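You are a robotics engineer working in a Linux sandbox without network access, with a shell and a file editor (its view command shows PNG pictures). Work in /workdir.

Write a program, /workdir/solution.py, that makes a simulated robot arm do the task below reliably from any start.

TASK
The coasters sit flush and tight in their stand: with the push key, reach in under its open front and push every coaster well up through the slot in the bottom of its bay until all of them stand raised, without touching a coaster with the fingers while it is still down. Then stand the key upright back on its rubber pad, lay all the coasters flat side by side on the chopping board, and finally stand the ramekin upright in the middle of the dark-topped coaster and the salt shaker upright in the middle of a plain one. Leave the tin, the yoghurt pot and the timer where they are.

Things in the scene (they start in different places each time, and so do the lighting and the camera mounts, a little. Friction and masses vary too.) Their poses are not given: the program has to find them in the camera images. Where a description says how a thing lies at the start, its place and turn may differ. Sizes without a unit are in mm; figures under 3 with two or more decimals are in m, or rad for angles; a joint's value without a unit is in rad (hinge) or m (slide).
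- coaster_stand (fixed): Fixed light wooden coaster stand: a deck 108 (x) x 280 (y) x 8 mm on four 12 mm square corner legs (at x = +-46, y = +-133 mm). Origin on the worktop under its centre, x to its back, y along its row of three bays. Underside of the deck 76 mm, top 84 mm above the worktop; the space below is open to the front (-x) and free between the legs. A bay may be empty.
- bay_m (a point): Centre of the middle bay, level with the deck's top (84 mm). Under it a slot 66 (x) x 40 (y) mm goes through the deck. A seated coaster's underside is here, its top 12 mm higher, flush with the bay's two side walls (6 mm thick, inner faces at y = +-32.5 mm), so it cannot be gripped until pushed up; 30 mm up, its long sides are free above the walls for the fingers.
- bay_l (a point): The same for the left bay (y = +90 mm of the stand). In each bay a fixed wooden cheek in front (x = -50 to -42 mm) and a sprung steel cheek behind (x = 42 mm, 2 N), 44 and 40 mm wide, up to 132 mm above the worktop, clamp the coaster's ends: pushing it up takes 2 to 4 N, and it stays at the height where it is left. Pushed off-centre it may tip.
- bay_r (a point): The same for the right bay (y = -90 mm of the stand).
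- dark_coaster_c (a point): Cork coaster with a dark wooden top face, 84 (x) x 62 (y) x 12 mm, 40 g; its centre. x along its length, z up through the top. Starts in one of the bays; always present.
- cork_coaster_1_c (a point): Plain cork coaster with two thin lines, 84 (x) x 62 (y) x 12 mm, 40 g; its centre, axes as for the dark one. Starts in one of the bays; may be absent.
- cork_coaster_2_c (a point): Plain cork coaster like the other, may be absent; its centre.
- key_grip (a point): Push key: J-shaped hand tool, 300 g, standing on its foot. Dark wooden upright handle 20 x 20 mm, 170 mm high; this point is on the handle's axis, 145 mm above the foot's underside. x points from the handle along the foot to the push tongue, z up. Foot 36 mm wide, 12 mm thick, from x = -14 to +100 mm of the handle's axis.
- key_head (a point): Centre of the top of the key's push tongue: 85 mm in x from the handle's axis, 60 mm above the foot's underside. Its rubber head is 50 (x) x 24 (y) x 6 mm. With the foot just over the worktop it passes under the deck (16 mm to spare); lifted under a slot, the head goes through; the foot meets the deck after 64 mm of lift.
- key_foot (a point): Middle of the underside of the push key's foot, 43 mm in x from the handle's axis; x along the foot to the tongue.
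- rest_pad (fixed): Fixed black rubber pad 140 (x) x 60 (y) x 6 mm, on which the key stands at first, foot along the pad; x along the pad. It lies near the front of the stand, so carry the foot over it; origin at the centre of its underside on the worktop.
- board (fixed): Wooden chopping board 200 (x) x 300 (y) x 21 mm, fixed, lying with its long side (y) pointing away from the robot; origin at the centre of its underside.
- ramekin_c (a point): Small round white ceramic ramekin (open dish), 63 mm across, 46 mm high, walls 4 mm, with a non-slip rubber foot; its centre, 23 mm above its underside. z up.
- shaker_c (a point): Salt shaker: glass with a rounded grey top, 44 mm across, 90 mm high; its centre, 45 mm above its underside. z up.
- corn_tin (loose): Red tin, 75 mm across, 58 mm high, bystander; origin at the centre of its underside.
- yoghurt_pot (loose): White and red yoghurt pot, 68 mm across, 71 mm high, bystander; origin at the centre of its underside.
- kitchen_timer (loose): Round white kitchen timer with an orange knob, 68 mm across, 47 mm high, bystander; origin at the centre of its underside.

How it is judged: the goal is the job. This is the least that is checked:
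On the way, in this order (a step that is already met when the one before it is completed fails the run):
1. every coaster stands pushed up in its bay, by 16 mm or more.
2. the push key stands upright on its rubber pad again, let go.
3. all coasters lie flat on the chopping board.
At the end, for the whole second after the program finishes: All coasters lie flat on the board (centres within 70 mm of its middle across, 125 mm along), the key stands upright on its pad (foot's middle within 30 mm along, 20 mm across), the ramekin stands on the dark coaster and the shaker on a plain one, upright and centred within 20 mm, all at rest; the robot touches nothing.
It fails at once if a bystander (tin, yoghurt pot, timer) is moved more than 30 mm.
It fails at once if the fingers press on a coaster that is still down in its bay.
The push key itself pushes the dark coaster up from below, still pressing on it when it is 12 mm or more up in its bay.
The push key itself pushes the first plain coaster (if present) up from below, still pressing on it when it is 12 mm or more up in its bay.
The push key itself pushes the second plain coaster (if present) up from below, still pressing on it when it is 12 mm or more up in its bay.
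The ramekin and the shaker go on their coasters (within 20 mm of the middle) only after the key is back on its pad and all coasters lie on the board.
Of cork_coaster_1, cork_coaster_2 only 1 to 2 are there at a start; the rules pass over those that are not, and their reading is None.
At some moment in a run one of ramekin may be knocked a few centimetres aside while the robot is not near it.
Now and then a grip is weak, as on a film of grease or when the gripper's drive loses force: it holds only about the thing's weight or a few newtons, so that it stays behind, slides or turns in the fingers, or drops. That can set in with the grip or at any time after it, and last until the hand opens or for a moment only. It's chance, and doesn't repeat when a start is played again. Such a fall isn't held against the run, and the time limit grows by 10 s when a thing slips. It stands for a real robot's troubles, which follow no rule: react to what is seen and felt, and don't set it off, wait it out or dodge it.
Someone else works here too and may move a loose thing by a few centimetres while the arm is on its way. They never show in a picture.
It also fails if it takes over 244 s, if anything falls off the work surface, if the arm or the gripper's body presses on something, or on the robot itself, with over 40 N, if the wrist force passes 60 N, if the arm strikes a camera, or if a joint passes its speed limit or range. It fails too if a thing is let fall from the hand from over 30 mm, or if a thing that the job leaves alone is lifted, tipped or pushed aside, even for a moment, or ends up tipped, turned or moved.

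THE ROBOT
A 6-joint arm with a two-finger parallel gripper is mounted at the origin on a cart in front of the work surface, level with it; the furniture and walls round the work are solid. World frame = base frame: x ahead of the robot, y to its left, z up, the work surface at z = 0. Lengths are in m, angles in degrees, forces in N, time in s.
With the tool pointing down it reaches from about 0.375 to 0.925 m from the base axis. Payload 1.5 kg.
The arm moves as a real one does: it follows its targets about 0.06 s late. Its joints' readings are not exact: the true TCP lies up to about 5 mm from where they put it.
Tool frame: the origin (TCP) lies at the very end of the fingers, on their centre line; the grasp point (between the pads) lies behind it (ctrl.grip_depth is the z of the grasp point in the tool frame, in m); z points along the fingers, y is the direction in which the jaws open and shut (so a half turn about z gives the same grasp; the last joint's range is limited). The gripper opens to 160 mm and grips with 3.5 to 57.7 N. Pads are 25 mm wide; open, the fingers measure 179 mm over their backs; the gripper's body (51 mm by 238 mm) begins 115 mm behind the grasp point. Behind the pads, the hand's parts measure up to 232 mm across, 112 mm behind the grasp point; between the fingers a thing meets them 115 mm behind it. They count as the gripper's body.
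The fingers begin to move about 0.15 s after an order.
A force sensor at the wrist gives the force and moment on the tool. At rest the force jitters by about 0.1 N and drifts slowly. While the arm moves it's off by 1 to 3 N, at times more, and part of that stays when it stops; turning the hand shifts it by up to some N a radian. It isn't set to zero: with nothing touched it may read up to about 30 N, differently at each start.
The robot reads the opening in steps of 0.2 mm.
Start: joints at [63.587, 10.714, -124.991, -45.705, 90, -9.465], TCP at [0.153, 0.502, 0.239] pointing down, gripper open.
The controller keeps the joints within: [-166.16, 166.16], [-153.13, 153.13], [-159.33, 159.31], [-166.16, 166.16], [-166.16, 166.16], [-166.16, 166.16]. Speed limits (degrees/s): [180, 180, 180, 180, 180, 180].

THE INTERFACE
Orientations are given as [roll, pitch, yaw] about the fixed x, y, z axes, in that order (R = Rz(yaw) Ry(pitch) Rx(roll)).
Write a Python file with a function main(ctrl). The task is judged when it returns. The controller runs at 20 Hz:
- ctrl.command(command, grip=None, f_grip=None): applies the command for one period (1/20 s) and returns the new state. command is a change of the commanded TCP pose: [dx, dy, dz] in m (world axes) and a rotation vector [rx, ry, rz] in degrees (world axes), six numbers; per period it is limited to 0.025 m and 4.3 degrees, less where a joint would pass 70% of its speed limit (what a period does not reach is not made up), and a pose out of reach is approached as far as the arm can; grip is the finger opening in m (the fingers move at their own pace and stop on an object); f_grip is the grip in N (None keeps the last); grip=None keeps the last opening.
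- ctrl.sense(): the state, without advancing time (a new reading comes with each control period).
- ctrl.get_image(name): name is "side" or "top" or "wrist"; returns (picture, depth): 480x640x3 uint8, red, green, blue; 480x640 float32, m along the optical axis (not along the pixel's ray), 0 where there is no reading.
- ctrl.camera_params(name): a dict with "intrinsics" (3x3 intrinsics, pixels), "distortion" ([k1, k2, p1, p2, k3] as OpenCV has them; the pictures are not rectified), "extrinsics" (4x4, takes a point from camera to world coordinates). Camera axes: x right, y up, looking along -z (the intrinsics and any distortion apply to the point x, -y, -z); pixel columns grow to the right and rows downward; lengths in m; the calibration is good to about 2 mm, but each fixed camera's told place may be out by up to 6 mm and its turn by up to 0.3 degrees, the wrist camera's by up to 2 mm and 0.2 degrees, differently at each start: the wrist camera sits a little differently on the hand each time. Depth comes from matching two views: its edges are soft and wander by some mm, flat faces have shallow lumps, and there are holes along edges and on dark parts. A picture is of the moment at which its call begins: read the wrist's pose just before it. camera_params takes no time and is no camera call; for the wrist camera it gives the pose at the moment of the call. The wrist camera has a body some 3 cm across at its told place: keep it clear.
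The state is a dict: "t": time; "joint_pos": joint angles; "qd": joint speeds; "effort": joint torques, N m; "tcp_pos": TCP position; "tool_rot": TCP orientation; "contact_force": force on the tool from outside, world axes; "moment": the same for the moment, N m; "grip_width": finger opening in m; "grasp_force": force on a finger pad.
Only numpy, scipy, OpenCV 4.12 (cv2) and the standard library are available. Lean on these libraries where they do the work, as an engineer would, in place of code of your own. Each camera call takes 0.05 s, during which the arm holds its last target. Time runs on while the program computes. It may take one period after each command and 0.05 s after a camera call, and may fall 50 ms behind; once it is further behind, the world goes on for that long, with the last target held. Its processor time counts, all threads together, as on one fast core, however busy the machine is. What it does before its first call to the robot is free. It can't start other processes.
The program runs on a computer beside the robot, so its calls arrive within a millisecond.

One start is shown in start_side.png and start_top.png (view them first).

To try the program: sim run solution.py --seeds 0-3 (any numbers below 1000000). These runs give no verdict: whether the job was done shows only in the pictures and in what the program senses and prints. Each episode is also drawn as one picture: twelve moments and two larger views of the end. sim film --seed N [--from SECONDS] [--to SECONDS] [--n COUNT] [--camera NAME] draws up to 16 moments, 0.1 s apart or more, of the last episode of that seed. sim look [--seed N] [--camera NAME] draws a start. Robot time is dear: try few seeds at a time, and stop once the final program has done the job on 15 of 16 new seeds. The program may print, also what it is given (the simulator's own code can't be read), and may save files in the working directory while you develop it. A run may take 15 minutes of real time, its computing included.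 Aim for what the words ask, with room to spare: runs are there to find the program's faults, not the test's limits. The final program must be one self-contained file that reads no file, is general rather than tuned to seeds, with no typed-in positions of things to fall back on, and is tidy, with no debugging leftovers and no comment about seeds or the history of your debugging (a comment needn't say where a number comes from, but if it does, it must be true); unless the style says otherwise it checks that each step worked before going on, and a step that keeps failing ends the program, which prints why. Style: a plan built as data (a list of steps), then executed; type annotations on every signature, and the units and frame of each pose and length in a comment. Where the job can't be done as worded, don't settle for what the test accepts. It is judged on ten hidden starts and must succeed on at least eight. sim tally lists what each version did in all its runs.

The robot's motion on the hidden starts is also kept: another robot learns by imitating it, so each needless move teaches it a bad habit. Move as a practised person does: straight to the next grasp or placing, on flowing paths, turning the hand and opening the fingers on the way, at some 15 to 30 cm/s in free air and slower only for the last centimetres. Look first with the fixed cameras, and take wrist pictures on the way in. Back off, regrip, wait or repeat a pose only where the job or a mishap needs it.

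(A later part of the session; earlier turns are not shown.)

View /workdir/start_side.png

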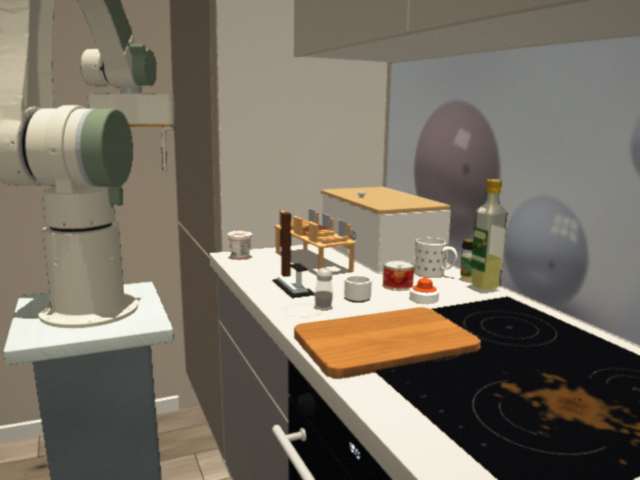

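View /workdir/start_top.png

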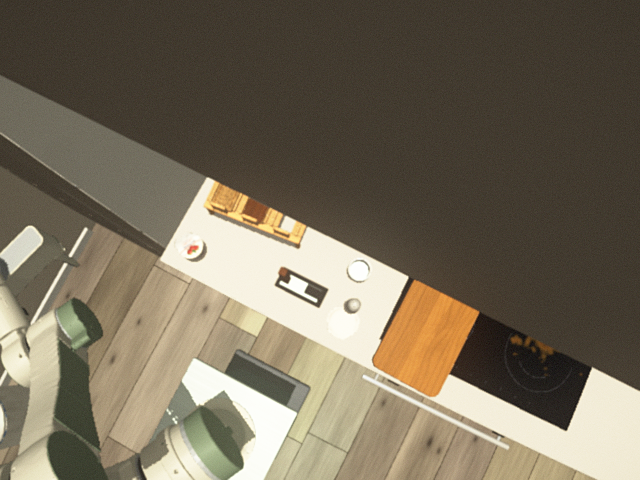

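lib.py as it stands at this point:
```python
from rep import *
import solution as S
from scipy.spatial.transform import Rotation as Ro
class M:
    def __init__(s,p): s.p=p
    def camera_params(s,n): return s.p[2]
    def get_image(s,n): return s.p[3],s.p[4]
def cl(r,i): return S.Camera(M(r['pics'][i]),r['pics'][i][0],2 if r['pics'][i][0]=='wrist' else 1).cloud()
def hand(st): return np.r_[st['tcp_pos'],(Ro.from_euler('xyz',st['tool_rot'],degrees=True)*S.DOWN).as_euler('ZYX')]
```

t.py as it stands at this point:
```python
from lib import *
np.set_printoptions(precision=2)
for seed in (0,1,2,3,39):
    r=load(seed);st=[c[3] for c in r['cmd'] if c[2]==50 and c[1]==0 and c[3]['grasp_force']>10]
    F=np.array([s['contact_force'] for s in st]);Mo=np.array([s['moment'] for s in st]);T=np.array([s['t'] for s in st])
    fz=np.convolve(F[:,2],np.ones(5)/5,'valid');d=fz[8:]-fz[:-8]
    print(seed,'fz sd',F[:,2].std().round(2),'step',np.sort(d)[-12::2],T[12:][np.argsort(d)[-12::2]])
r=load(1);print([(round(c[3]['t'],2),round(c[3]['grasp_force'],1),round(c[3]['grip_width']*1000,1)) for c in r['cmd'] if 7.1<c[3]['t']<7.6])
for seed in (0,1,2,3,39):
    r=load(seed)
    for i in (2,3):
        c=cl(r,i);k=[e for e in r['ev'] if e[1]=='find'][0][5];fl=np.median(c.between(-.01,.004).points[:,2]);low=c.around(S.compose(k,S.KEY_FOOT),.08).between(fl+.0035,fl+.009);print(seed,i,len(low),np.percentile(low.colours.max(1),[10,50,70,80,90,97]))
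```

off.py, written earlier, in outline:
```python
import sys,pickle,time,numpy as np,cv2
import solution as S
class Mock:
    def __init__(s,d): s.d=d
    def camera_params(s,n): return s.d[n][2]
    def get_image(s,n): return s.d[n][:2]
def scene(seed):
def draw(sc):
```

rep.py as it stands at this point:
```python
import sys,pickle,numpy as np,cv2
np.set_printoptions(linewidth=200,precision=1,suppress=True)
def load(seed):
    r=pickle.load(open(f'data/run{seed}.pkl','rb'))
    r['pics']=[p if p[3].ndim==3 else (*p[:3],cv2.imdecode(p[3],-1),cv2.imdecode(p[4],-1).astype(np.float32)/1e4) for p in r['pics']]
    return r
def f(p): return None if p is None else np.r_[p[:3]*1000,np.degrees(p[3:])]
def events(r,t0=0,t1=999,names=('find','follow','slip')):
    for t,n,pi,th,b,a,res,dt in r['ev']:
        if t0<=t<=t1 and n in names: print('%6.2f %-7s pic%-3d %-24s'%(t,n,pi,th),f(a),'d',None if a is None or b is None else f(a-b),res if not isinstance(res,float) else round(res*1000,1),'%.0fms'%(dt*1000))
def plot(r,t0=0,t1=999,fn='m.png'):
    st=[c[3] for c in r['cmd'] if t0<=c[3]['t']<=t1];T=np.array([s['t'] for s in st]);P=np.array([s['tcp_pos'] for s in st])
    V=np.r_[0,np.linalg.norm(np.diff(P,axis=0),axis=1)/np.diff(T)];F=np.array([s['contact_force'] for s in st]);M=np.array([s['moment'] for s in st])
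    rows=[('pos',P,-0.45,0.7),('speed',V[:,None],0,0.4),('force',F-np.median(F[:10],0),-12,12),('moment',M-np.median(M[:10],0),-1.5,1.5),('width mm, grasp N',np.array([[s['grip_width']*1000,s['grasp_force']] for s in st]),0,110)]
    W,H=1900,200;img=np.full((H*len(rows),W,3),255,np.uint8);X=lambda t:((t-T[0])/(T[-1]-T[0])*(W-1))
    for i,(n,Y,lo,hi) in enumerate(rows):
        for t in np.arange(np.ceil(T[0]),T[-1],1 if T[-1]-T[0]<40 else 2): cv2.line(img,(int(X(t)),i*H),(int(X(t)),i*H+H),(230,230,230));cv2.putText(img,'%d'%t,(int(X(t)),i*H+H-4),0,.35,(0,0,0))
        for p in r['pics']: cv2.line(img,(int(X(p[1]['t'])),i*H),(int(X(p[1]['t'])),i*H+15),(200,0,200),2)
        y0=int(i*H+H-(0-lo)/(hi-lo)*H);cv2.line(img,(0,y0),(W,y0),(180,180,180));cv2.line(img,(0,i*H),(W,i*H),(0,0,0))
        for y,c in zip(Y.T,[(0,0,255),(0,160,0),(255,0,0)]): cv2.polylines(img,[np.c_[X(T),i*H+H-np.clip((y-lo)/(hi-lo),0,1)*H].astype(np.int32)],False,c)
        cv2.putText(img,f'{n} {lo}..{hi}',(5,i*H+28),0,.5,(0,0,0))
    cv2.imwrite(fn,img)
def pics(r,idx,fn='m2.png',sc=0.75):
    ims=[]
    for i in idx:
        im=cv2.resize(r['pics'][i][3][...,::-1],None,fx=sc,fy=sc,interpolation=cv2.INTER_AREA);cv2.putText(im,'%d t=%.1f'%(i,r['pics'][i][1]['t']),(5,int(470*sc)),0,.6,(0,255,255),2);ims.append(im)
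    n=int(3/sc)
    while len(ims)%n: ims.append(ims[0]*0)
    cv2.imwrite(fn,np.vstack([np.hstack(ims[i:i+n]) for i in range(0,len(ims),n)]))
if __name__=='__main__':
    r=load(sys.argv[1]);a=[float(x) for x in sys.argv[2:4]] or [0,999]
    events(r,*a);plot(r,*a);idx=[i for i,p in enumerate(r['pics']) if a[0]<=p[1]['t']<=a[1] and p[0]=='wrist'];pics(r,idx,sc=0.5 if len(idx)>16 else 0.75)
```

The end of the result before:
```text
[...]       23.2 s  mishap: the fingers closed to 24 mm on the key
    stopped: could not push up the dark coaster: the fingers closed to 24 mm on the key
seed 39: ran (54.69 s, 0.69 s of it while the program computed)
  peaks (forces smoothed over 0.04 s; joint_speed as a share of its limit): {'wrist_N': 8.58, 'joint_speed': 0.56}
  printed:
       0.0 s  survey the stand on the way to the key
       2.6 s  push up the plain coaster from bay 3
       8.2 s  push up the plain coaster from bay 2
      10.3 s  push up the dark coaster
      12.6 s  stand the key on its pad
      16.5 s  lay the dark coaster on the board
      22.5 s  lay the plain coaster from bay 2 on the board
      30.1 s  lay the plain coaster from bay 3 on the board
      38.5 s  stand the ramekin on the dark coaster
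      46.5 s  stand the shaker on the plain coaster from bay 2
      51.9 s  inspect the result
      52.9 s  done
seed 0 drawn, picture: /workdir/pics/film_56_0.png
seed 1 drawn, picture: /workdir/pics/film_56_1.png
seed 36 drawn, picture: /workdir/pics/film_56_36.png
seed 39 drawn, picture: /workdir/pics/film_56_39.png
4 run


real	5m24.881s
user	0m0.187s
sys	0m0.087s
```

```bash
cd /workdir; sed -i "s/('find','follow','slip')/('find','follow','slip','find_coaster')/" rep.py; python3 rep.py 36 2 20 | grep -v slip; cp m.png m3.png; cp m2.png m4.png;  python3 rep.py 0 30 66 | grep -v "slip\|find  .*coaster\|follow .*coaster"
```

View /workdir/m2.png

View /workdir/m3.png

View /workdir/m4.png

```text
  2.45 find    pic2   key                      [551.6 110.9   2.8 -87.4   0.    0. ] d [ 2.   1.7 -2.8  3.7  0.   0. ] True 42ms
  3.70 find    pic3   key                      [550.2 110.6   3.  -87.8   0.    0. ] d [-1.5 -0.3  0.3 -0.4  0.   0. ] True 69ms
  9.52 follow  pic4   key                      [353.6 146.7  13.5 -72.1  -2.7  -1. ] d [ 1.4 -4.2  1.4  0.  -2.4  0. ] True 29ms
  9.82 follow  pic5   key                      [352.9 156.   12.1 -62.5  -0.   -0.8] d [-2.9  5.5  0.2 -0.   2.3 -0. ] True 33ms
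 11.67 find    pic6   key                      [351.9 155.5  -2.5 -73.5   0.    0. ] d [ -1.9  -0.9  -1.5 -11.5   0.   -0.1] True 55ms
 14.37 follow  pic7   key                      [362.4 202.5   7.8  -6.9   5.8   0.2] d [-8.6  1.  -0.8  0.   5.7 -0.1] True 29ms
 14.82 follow  pic8   key                      [361.1 204.   18.6  -3.4   8.    0.1] d [-3.6  0.2 -1.   0.   2.3 -0. ] True 35ms
 16.87 find    pic9   key                      [366.2 211.9   8.1  63.6   0.    0. ] d [ 4.7  7.1  9.9 66.5 -0.4 -0.1] True 49ms
 18.02 find    pic10  key                      [366.4 207.3   8.1  61.5   0.    0. ] d [ 0.1 -4.5  0.  -2.2  0.   0. ] True 42ms
 32.78 find_coaster pic20  plain coaster from bay 3 [524.8 295.3 121.3  -5.6  -0.    0.4] d [ 1.7 -2.1  1.6 -0.2 -0.   0.5] True 25ms
 34.08 find_coaster pic21  plain coaster from bay 3 [524.4 286.  119.2  -5.3  -0.3   4.9] d [ 0.6  0.4 -2.7  0.3 -0.3  4.8] True 19ms
 36.88 find_coaster pic22  plain coaster from bay 3 [ 609.  -330.1   71.7    1.8    0.5   -7.4] d [-0.5 -0.  -0.   0.1  0.5  0. ] True 15ms
 37.93 find_coaster pic23  plain coaster from bay 3 [ 610.3 -338.    21.4    1.8   -0.1    0.4] d [-0.4  0.5 -4.9 -0.1 -0.1  8.2] True 27ms
 39.18 find    pic24  ramekin                  [ 539.5 -174.3    1.5    0.     0.     0. ] d [-2.5  1.7 -0.2  0.   0.   0. ] True 80ms
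 40.43 follow  pic25  ramekin                  [ 538.1 -173.4    3.4    0.     0.3    0.2] d [ 0.1 -0.1 -0.4  0.   0.1  0. ] True 49ms
 41.53 follow  pic26  ramekin                  [ 515.2 -330.3   74.6    0.    -0.    -0.1] d [ 0.1 -0.  -0.4 -0.   0.1  0.1] True 44ms
 41.53 find_coaster pic26  dark coaster             [ 512.8 -343.2   22.4    2.5    0.1    0.7] d [0.4 0.4 0.2 0.1 0.1 0.2] True 16ms
 42.53 find    pic27  ramekin                  [ 512.9 -343.4   33.7    0.     0.     0. ] d [ 0.1 -0.2 -0.7 -0.  -0.  -0. ] True 94ms
 44.08 find    pic28  shaker                   [ 401.2 -158.2    0.7    0.     0.     0. ] d [-0.8 -2.2 -1.1  0.   0.   0. ] True 65ms
 45.53 follow  pic29  shaker                   [ 398.6 -156.4    3.2   -0.     0.8    0.5] d [-0.6  0.3 -0.1  0.   0.5  0.3] True 38ms
 46.88 follow  pic30  shaker                   [ 402.1 -334.3  101.4   -0.1    0.6    0.3] d [-0.6  0.3 -0.2  0.   0.5  0.3] True 38ms
 46.88 find_coaster pic30  plain coaster from bay 1 [ 412.1 -346.5   22.3    2.9   -0.1    0.6] d [-0.1  0.5  0.2  1.1  0.   0.1] True 11ms
 48.13 find    pic31  shaker                   [ 412.1 -346.3   32.8    0.     0.     0. ] d [ 0.5 -0.3 -1.6  0.  -0.  -0.1] True 48ms
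 49.13 find    pic32  ramekin                  [ 512.9 -343.4   33.7    0.     0.     0. ] d [0. 0. 0. 0. 0. 0.] False 17ms
 49.13 find    pic32  shaker                   [ 412.7 -345.4   33.1    0.     0.     0. ] d [0.6 0.9 0.3 0.  0.  0. ] True 42ms
 50.13 find    pic33  ramekin                  [ 546.4 -474.1   25.1    0.     0.9   17.3] d [  33.5 -130.7   -8.7    0.     0.9   17.3] True 133ms
 51.59 find    pic34  ramekin                  [ 547.3 -471.2   19.6    0.     0.5   27.5] d [ 0.9  2.9 -5.4  0.  -0.5 10.2] True 109ms
 52.84 follow  pic35  ramekin                  [ 547.9 -476.8   17.5   -0.1    0.4   26.3] d [ 1.4 -7.1 -4.5 -0.1 -0.2 -1.4] True 106ms
 53.29 follow  pic36  ramekin                  [ 549.3 -478.6   48.1   -0.2    0.1   25.6] d [ 0.  -0.2  0.2 -0.  -0.1 -0.5] True 89ms
 54.29 follow  pic37  ramekin                  [ 517.8 -354.5   77.7    1.1   -0.4    1.6] d [ 0.  -0.2  0.3 -0.  -0.1 -0.8] True 32ms
 54.29 find_coaster pic37  dark coaster             [ 546.7 -452.3   19.1    4.    -0.9   15.3] d [  33.9 -109.1   -3.3    1.4   -0.9   14.7] True 19ms
 56.29 find    pic38  ramekin                  [ 546.8 -462.    27.8   -0.     0.4   15.5] d [ 0.4 -7.3 -5.1 -1.   0.3 15.4] True 108ms
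 57.84 find_coaster pic39  dark coaster             [ 546.7 -452.3   19.1    4.    -0.9   15.3] d [0. 0. 0. 0. 0. 0.] False 13ms
 59.59 find_coaster pic40  dark coaster             [ 544.7 -435.6   25.1    1.1    0.1   32.3] d [-2.  16.7  5.9 -2.9  1.  17. ] True 21ms
 61.09 find_coaster pic41  dark coaster             [ 544.5 -439.3   23.5    1.7   -0.2   32.6] d [-0.2 -3.7 -1.6  0.7 -0.3  0.3] True 20ms
 62.24 find_coaster pic42  dark coaster             [ 544.  -438.7   26.5    1.7   -0.1   32.7] d [0. 0. 0. 0. 0. 0.] False 10ms
 64.14 find_coaster pic43  dark coaster             [ 515.2 -349.7   66.6   84.2    0.     2.4] d [0. 0. 0. 0. 0. 0.] False 12ms
 64.89 find_coaster pic44  dark coaster             [ 511.3 -341.8   38.    91.5    0.    -0.1] d [0. 0. 0. 0. 0. 0.] False 20ms
 65.29 find_coaster pic45  dark coaster             [ 510.2 -341.    39.9   91.5   -0.1    0.1] d [0. 0. 0. 0. 0. 0.] False 18ms
```

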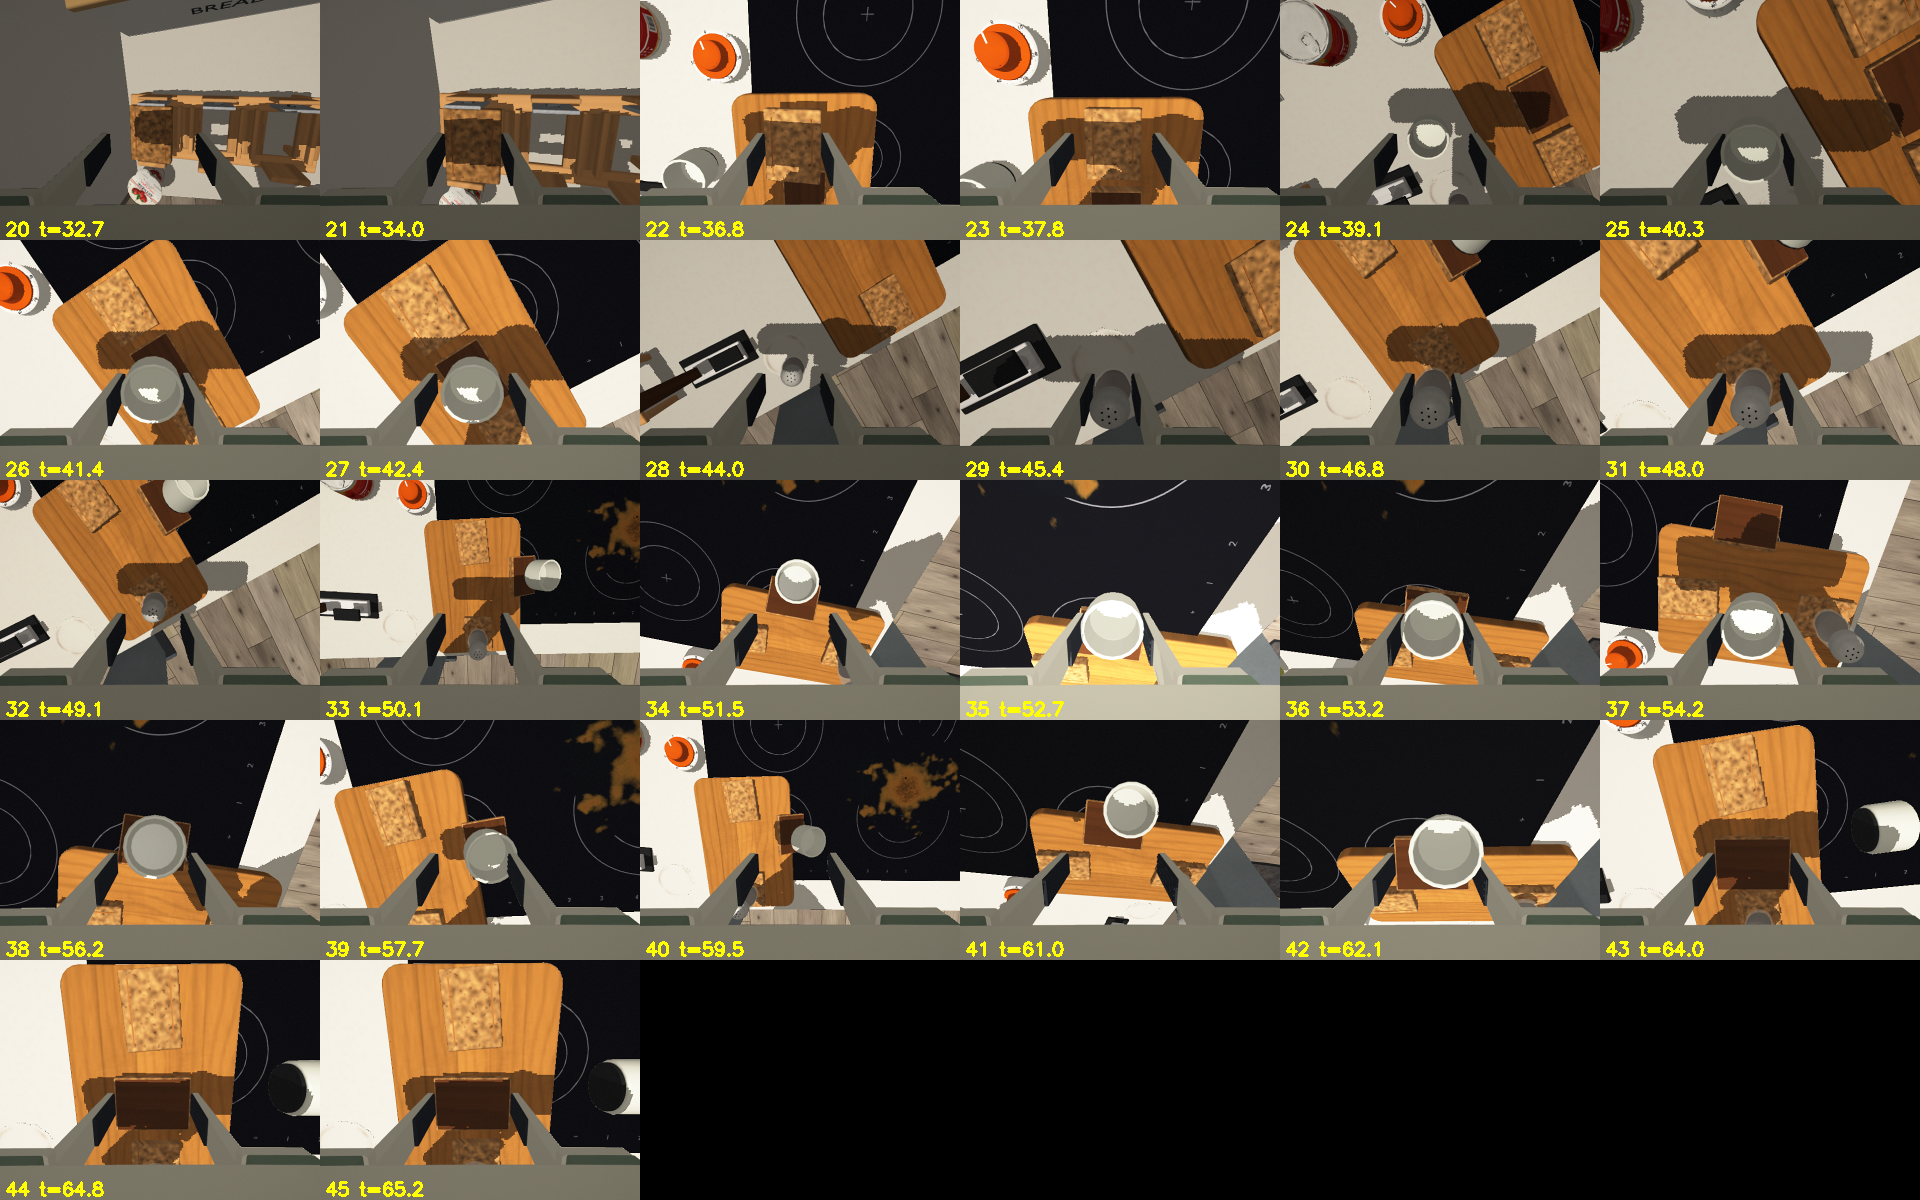

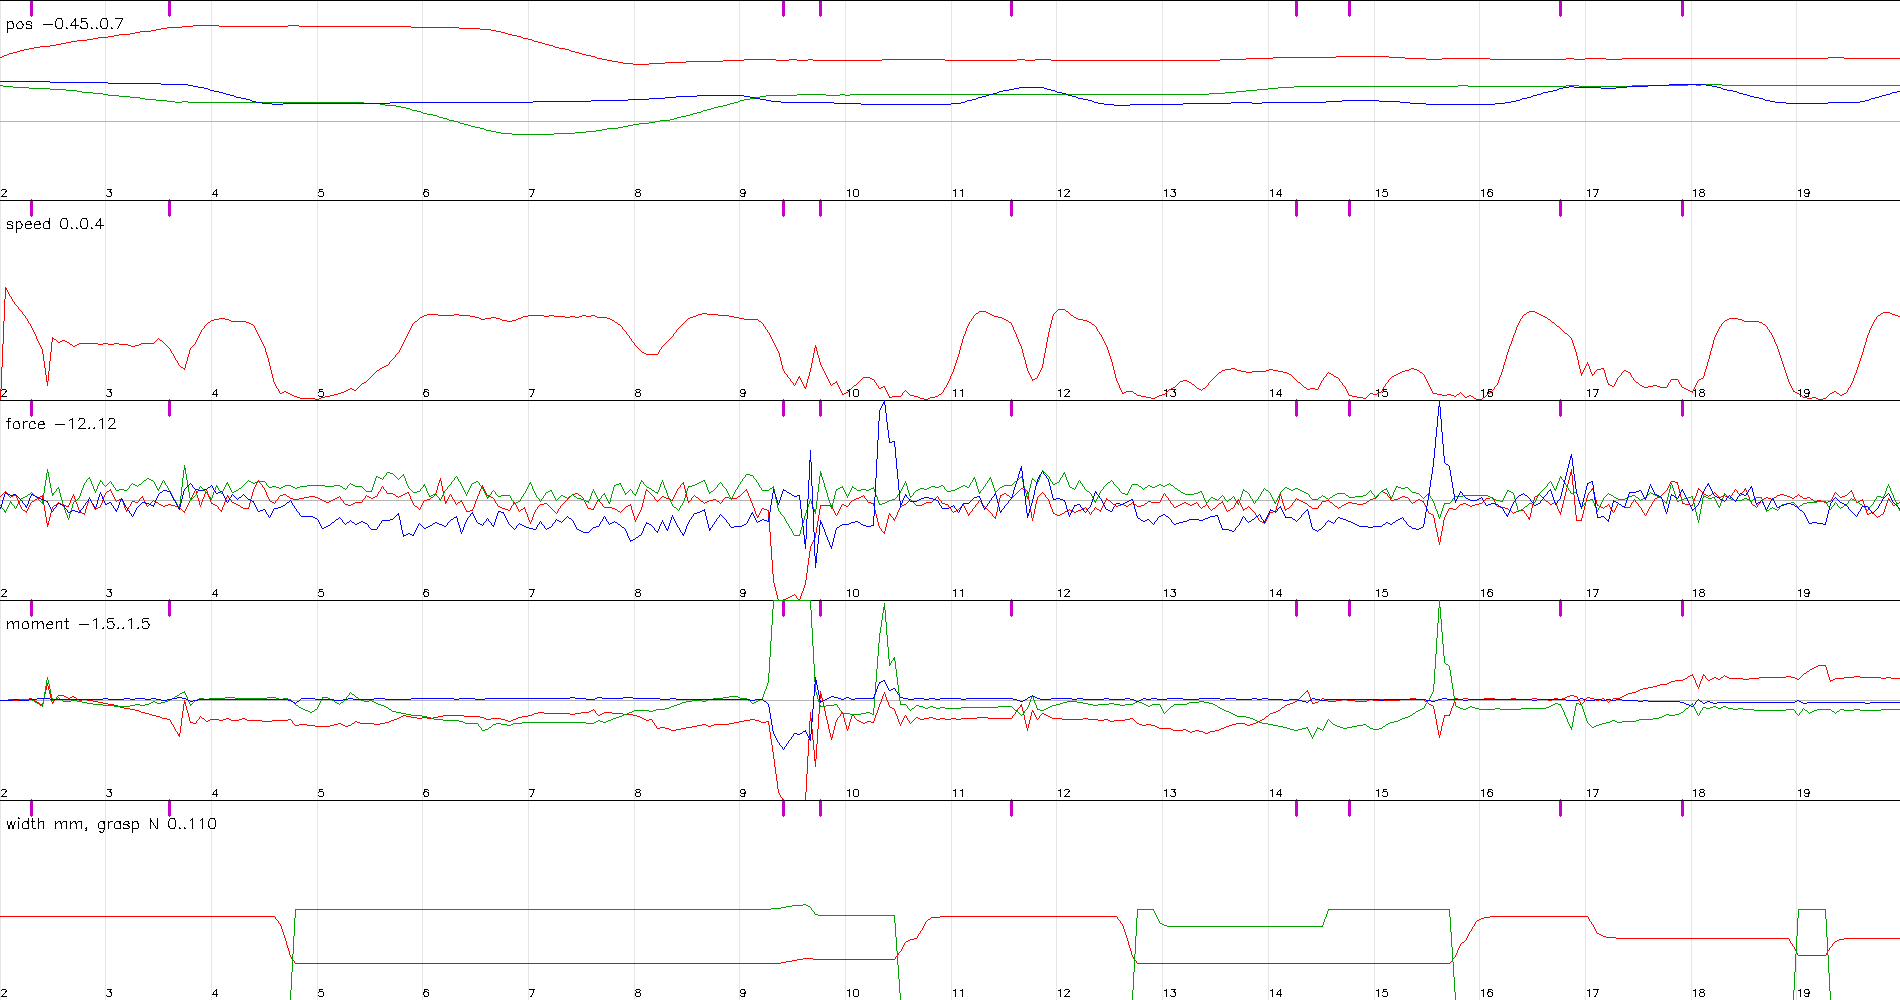

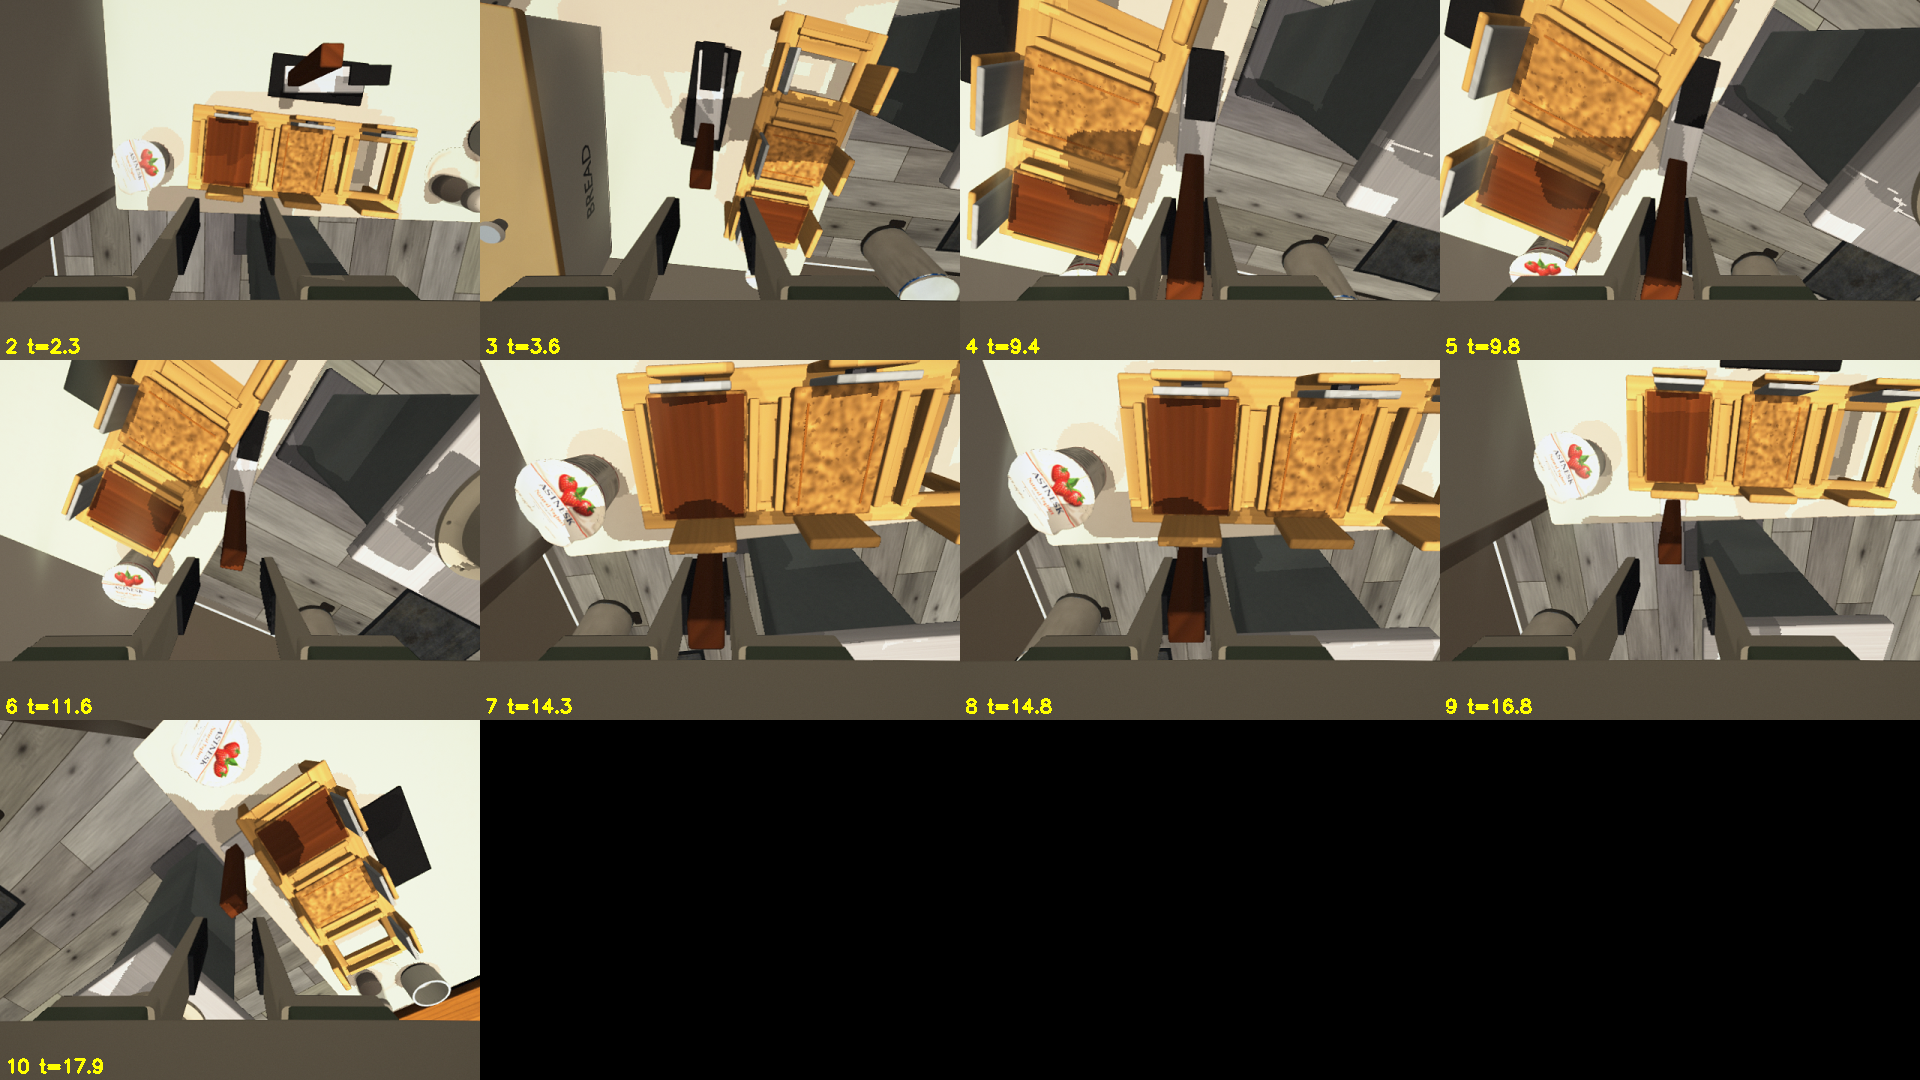

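```bash
cd /workdir; cat > t.py <<'E'
from lib import *
ys=np.arange(-.08,.17,.03);print(ys*1000)
for h in (.1,.125,.14):
  for lean in (-10,0,10,20,28):
    g=S.pose_at(z=h,yaw=np.pi/2,pitch=np.radians(lean));o=[]
    for yaw in (0,-.8,-1.57):
        H=np.array([S.compose(S.pose_at(.356,y,.011,yaw),g) for y in ys]);o.append((S.reach_margin(H[:,:3],H[:,3:])*1000).round().astype(int))
    print(h,lean,*o)
E
python3 t.py; python3 rep.py 39 38 47 | grep -v "slip"; cp m2.png m4.png; python3 rep.py 1 39 51 | grep -v slip
```

View /workdir/m2.png

View /workdir/m4.png

```text
[-80. -50. -20.  10.  40.  70. 100. 130. 160.]
0.1 -10 [ 14   5  -3  -8 -11 -12 -10  -5   2] [-32 -41 -48 -52 -53 -51 -47 -39 -29] [-57 -63 -67 -67 -65 -59 -51 -40 -27]
0.1 0 [ -5 -10 -13 -13 -11  -7   0   9  20] [ -5 -10 -13 -13 -11  -7   0   9  20] [ -5 -10 -13 -13 -11  -7   0   9  20]
0.1 10 [-16 -17 -15 -11  -4   5  16  29  44] [27 26 26 30 35 42 51 62 75] [52 48 46 46 48 52 58 66 75]
0.1 20 [-19 -17 -11  -2   9  22  37  54  73] [ 63  65  70  76  84  93 105 117 131] [111 108 107 107 109 112 118 125 133]
0.1 28 [-17 -12  -3   9  24  40  58  78  98] [ 95 100 106 114 124 135 148 162 177] [158 155 154 155 157 160 165 172 179]
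0.125 -10 [25 15  8  2 -1 -2 -1  3 10] [-23 -32 -39 -43 -45 -44 -40 -33 -24] [-51 -58 -61 -62 -60 -54 -47 -36 -23]
0.125 0 [ 4 -1 -3 -4 -2  3  9 18 28] [ 4 -1 -3 -4 -2  3  9 18 28] [ 4 -1 -3 -4 -2  3  9 18 28]
0.125 10 [-9 -9 -7 -2  4 13 25 37 52] [36 35 36 40 45 52 61 71 84] [63 59 57 57 59 63 68 76 85]
0.125 20 [-15 -11  -4   5  17  30  45  62  80] [ 72  75  79  85  93 103 114 126 140] [121 118 117 117 119 123 128 134 143]
0.125 28 [-15  -8   3  15  30  47  66  85 106] [103 108 115 124 133 145 157 171 185] [167 165 164 164 166 170 175 181 188]
0.14 -10 [32 23 16 10  7  6  7 10 16] [-15 -24 -31 -36 -38 -37 -34 -28 -19] [-45 -52 -55 -56 -54 -49 -42 -31 -19]
0.14 0 [11  7  4  4  6 10 16 24 34] [11  7  4  4  6 10 16 24 34] [11  7  4  4  6 10 16 24 34]
0.14 10 [-3 -3  0  4 11 20 31 44 58] [43 42 44 47 52 59 68 78 90] [70 66 64 64 66 70 75 83 91]
0.14 20 [-10  -6   2  11  23  36  51  68  86] [ 79  81  86  92 100 110 121 133 147] [128 125 124 124 126 130 135 141 149]
0.14 28 [-11  -3   8  21  36  53  71  91 111] [110 115 122 130 140 151 163 177 191] [174 171 170 171 173 176 181 187 194]
 38.48 find_coaster pic23  plain coaster from bay 3 [ 593.3 -374.8   19.4   -1.2    0.1    0.3] d [-0.1  0.4 -6.1  0.4  0.4 11.4] True 21ms
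 38.48 find    pic23  plain coaster from bay 3 [ 593.3 -374.8   19.4   -1.2    0.1    0.3] d [-0.1  0.4 -6.1  0.4  0.4 11.4] True 22ms
 40.27 find    pic24  ramekin                  [621.1 -65.   16.6  -0.   -2.2  -4.5] d [ 3.1 -5.  17.6 -0.  -2.2 -4.5] True 88ms
 40.83 find    pic25  ramekin                  [622.9 -61.2  -1.5   0.    0.    0. ] d [  1.7   3.8 -18.1   0.    2.2   4.5] True 91ms
 42.58 find    pic26  ramekin                  [621.9 -55.8  -1.6   0.    0.    0. ] d [-0.9  5.4 -0.1  0.   0.   0. ] True 65ms
 43.83 follow  pic27  ramekin                  [622.4 -54.4   1.9  -0.   -0.3   1.1] d [ 0.5  1.4  0.5 -0.  -0.4  1. ] True 47ms
 45.52 follow  pic28  ramekin                  [ 500.5 -360.4   73.2   -0.1   -0.4    0.8] d [ 0.4  1.2  0.5 -0.  -0.3  0.9] True 44ms
 45.52 find_coaster pic28  dark coaster             [ 494.6 -374.6   20.2    0.     0.     0.3] d [0. 0. 0. 0. 0. 0.] False 49ms
 46.52 find    pic29  ramekin                  [ 493.8 -377.5   31.7    0.     0.     0. ] d [-0.9 -3.4 -0.4 -0.  -0.  -0. ] True 84ms
 39.29 find_coaster pic22  dark coaster             [ 510.2 -355.1   66.7    3.6    0.2   -1.3] d [-1.1  0.5 -0.3  0.3  0.1 -1.4] True 14ms
 39.29 follow  pic22  dark coaster             [ 510.2 -355.1   66.7    3.6    0.2   -1.3] d [-1.1  0.5 -0.3  0.3  0.1 -1.4] True 22ms
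 40.19 find_coaster pic23  dark coaster             [ 517.7 -365.2   20.9    2.9    0.     0.3] d [ 0.1 -2.7 -1.1 -0.3  0.2  0.5] True 36ms
 40.19 find    pic23  dark coaster             [ 517.7 -365.2   20.9    2.9    0.     0.3] d [ 0.1 -2.7 -1.1 -0.3  0.2  0.5] True 39ms
 41.84 find    pic24  ramekin                  [ 602.4 -114.4   -0.6    0.     0.     0. ] d [ 0.4 -2.4 -0.7  0.   0.   0. ] True 91ms
 43.09 follow  pic25  ramekin                  [ 602.1 -114.1    3.2    0.     0.2   -0. ] d [ 0.   0.   0.2  0.   0.1 -0. ] True 33ms
 43.54 follow  pic26  ramekin                  [ 602.8 -114.5   32.7   -0.    -0.    -0.1] d [ 0.2  0.   0.2 -0.   0.1 -0. ] True 37ms
 44.84 follow  pic27  ramekin                  [ 603.1 -114.4   -0.4    0.     0.    -0. ] d [ 0.2  0.   0.2 -0.   0.1 -0. ] True 41ms
 46.44 follow  pic28  ramekin                  [ 603.1 -114.3   -0.4    0.     0.2    0.4] d [-0.   0.  -0.   0.   0.2  0.4] True 38ms
 47.14 follow  pic29  ramekin                  [ 603.4 -114.4   -0.4    0.     0.1    0.2] d [ 0.  -0.1  0.1  0.   0.1  0.2] True 28ms
 49.19 follow  pic30  ramekin                  [ 522.4 -352.8   72.4   -0.1   -0.1    0. ] d [-0.   0.1 -0.  -0.   0.1  0.2] True 37ms
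 49.19 find_coaster pic30  dark coaster             [ 518.8 -363.7   20.8    4.3   -0.     0.7] d [ 1.1  1.5 -0.1  1.4 -0.1  0.4] True 20ms
 50.19 find    pic31  ramekin                  [ 520.7 -363.4   32.4    0.     0.     0. ] d [ 2.   0.4 -0.4  0.  -0.  -0. ] True 104ms
```

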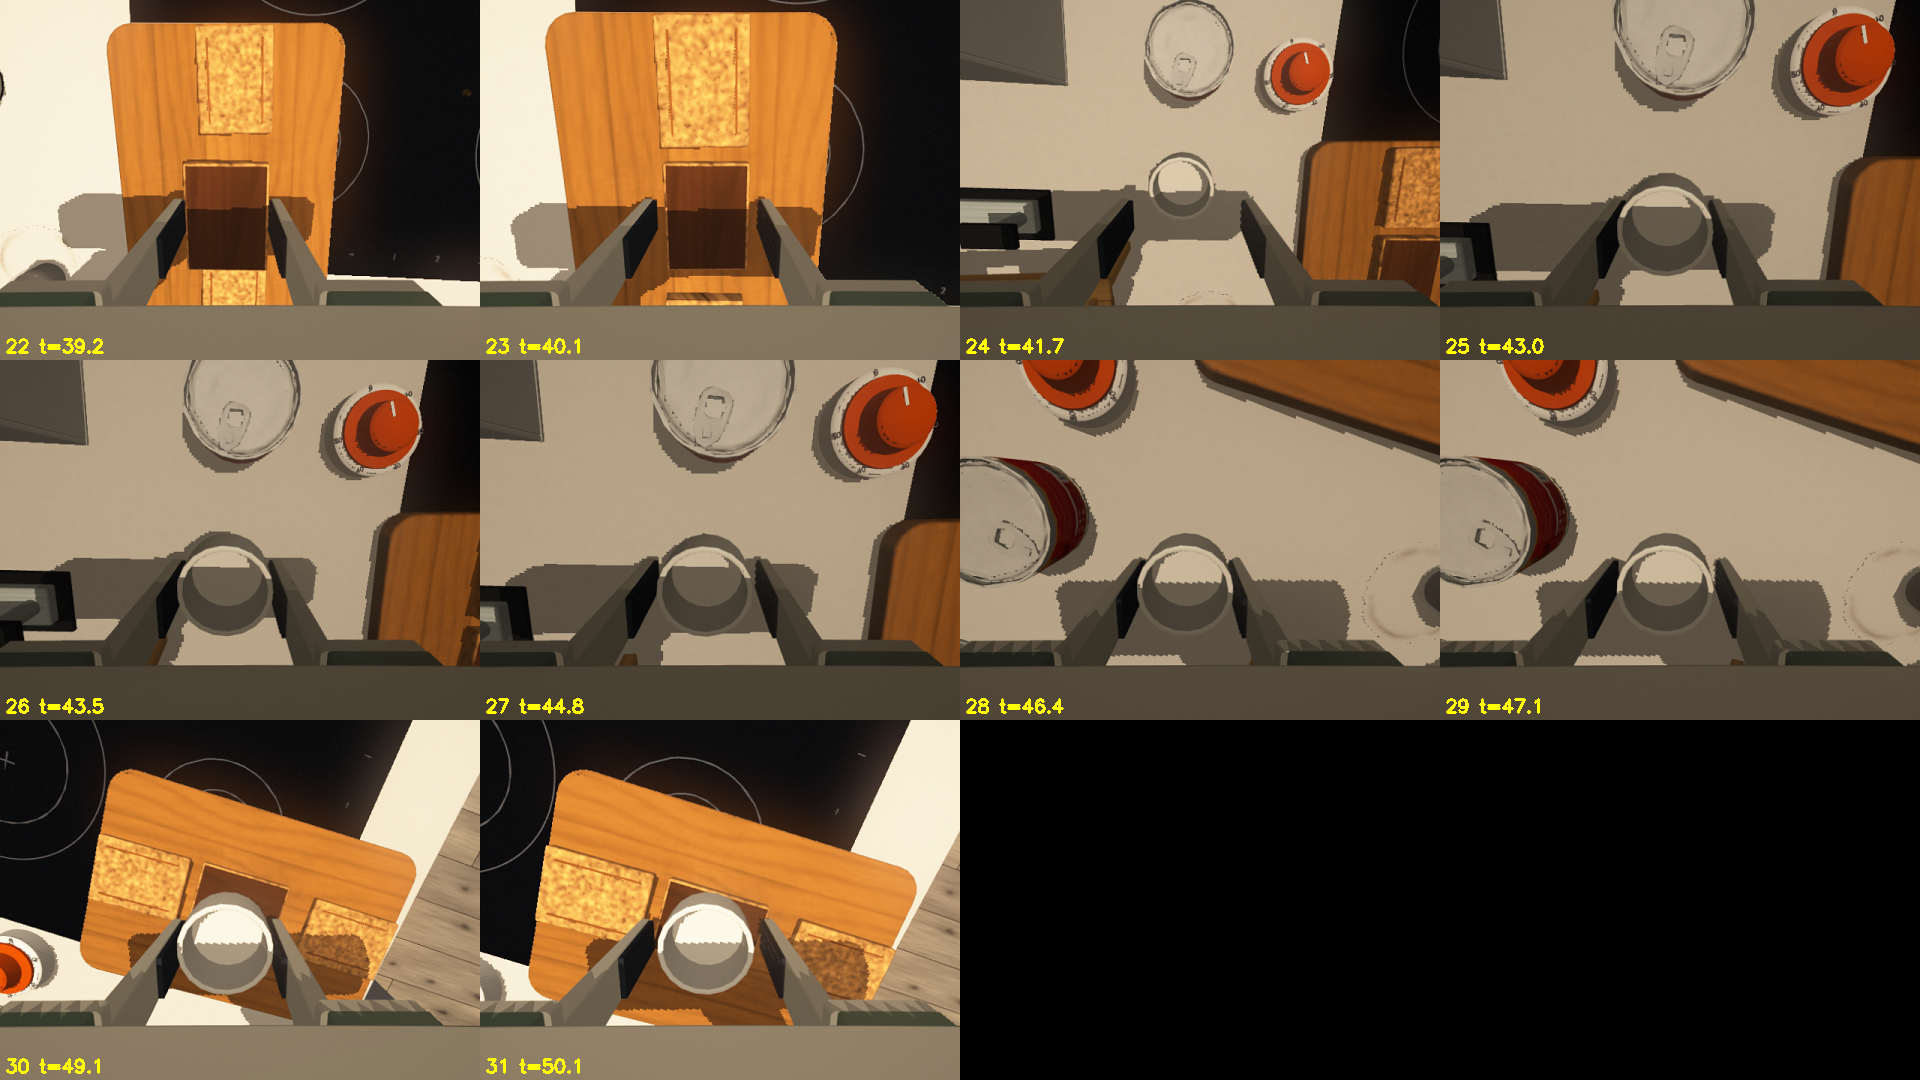

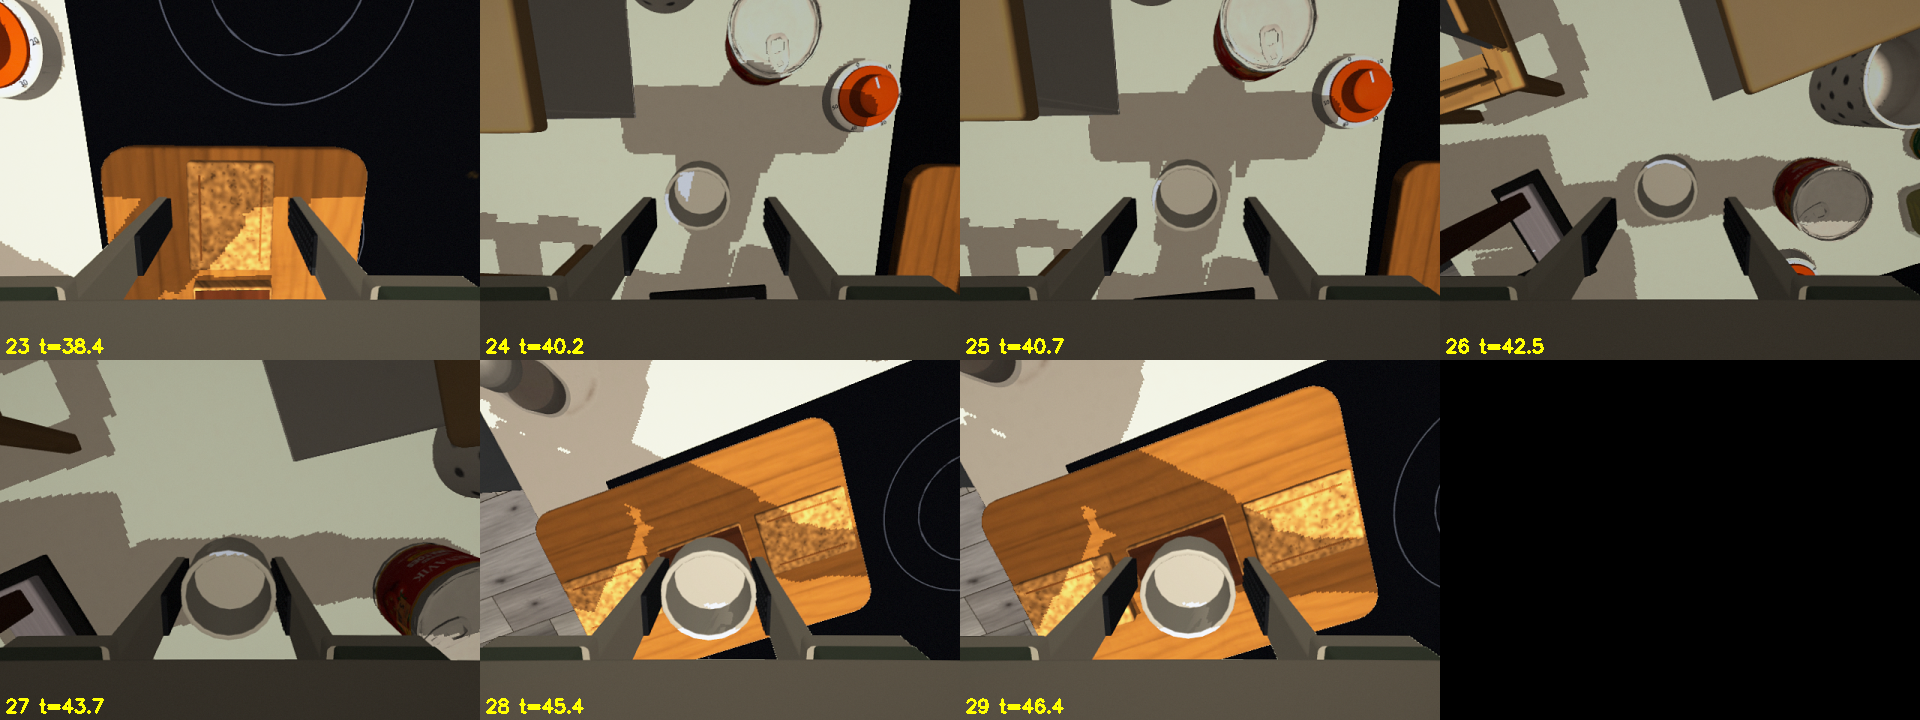

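```bash
cd /workdir; cat > mock.py <<'E'
from lib import *
from off import draw,crop
class Replay:
    def __init__(s,r): s.r=r;s.c=0;s.p=0;s.st=r['pics'][0][1]
    def sense(s):
        p=s.r['pics'][min(s.p,len(s.r['pics'])-1)]
        return p[1] if s.c==len(s.r['cmd']) or p[1]['t']<s.r['cmd'][s.c][3]['t']-0.04 else s.st
    def camera_params(s,n): return next(p[2] for p in s.r['pics'][s.p:] if p[0]==n)
    def get_image(s,n): s.p+=1;return s.r['pics'][s.p-1][3:5]
    def command(s,c,g=None,f=None): s.st=s.r['cmd'][s.c][3];s.c+=1;return s.st
E
cat > t.py <<'E'
from mock import *
r=load(1);o=S.Space.arch
def arch(self,start,goal,probes,rise=0.):
    try: return o(self,start,goal,probes,rise)
    except S.Mishap:
        print(f(start),f(goal),self.room(np.array([start,goal]),probes))
        for h in (start,goal,start+[0,0,.03,0,0,0],goal+[0,0,.03,0,0,0]): print(np.array([self.room(h[None],p[None])[0] for p in probes])*1000)
        cv2.imwrite('m.png',cv2.resize(crop(draw(self.scene)),None,fx=3,fy=3,interpolation=0));sys.exit()
S.Space.arch=arch
S.main(Replay(r))
E
python3 t.py | tail -12
```

View /workdir/m.png

```text
   4.1 s  mishap: the fingers closed to 46 mm on the key
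   4.2 s  push up the dark coaster
  13.5 s  mishap: the key does not stay where it is seen
  14.9 s  push up the dark coaster
  17.2 s  mishap: the key is not where it should be
  18.6 s  push up the dark coaster
  22.8 s  mishap: the fingers closed to 77 mm on the key
  22.9 s  push up the dark coaster
  24.1 s  mishap: the key is not where it should be
  24.6 s  push up the dark coaster
  25.0 s  mishap: the key is not to be seen where it could be taken
stopped: could not push up the dark coaster: the key is not to be seen where it could be taken
```

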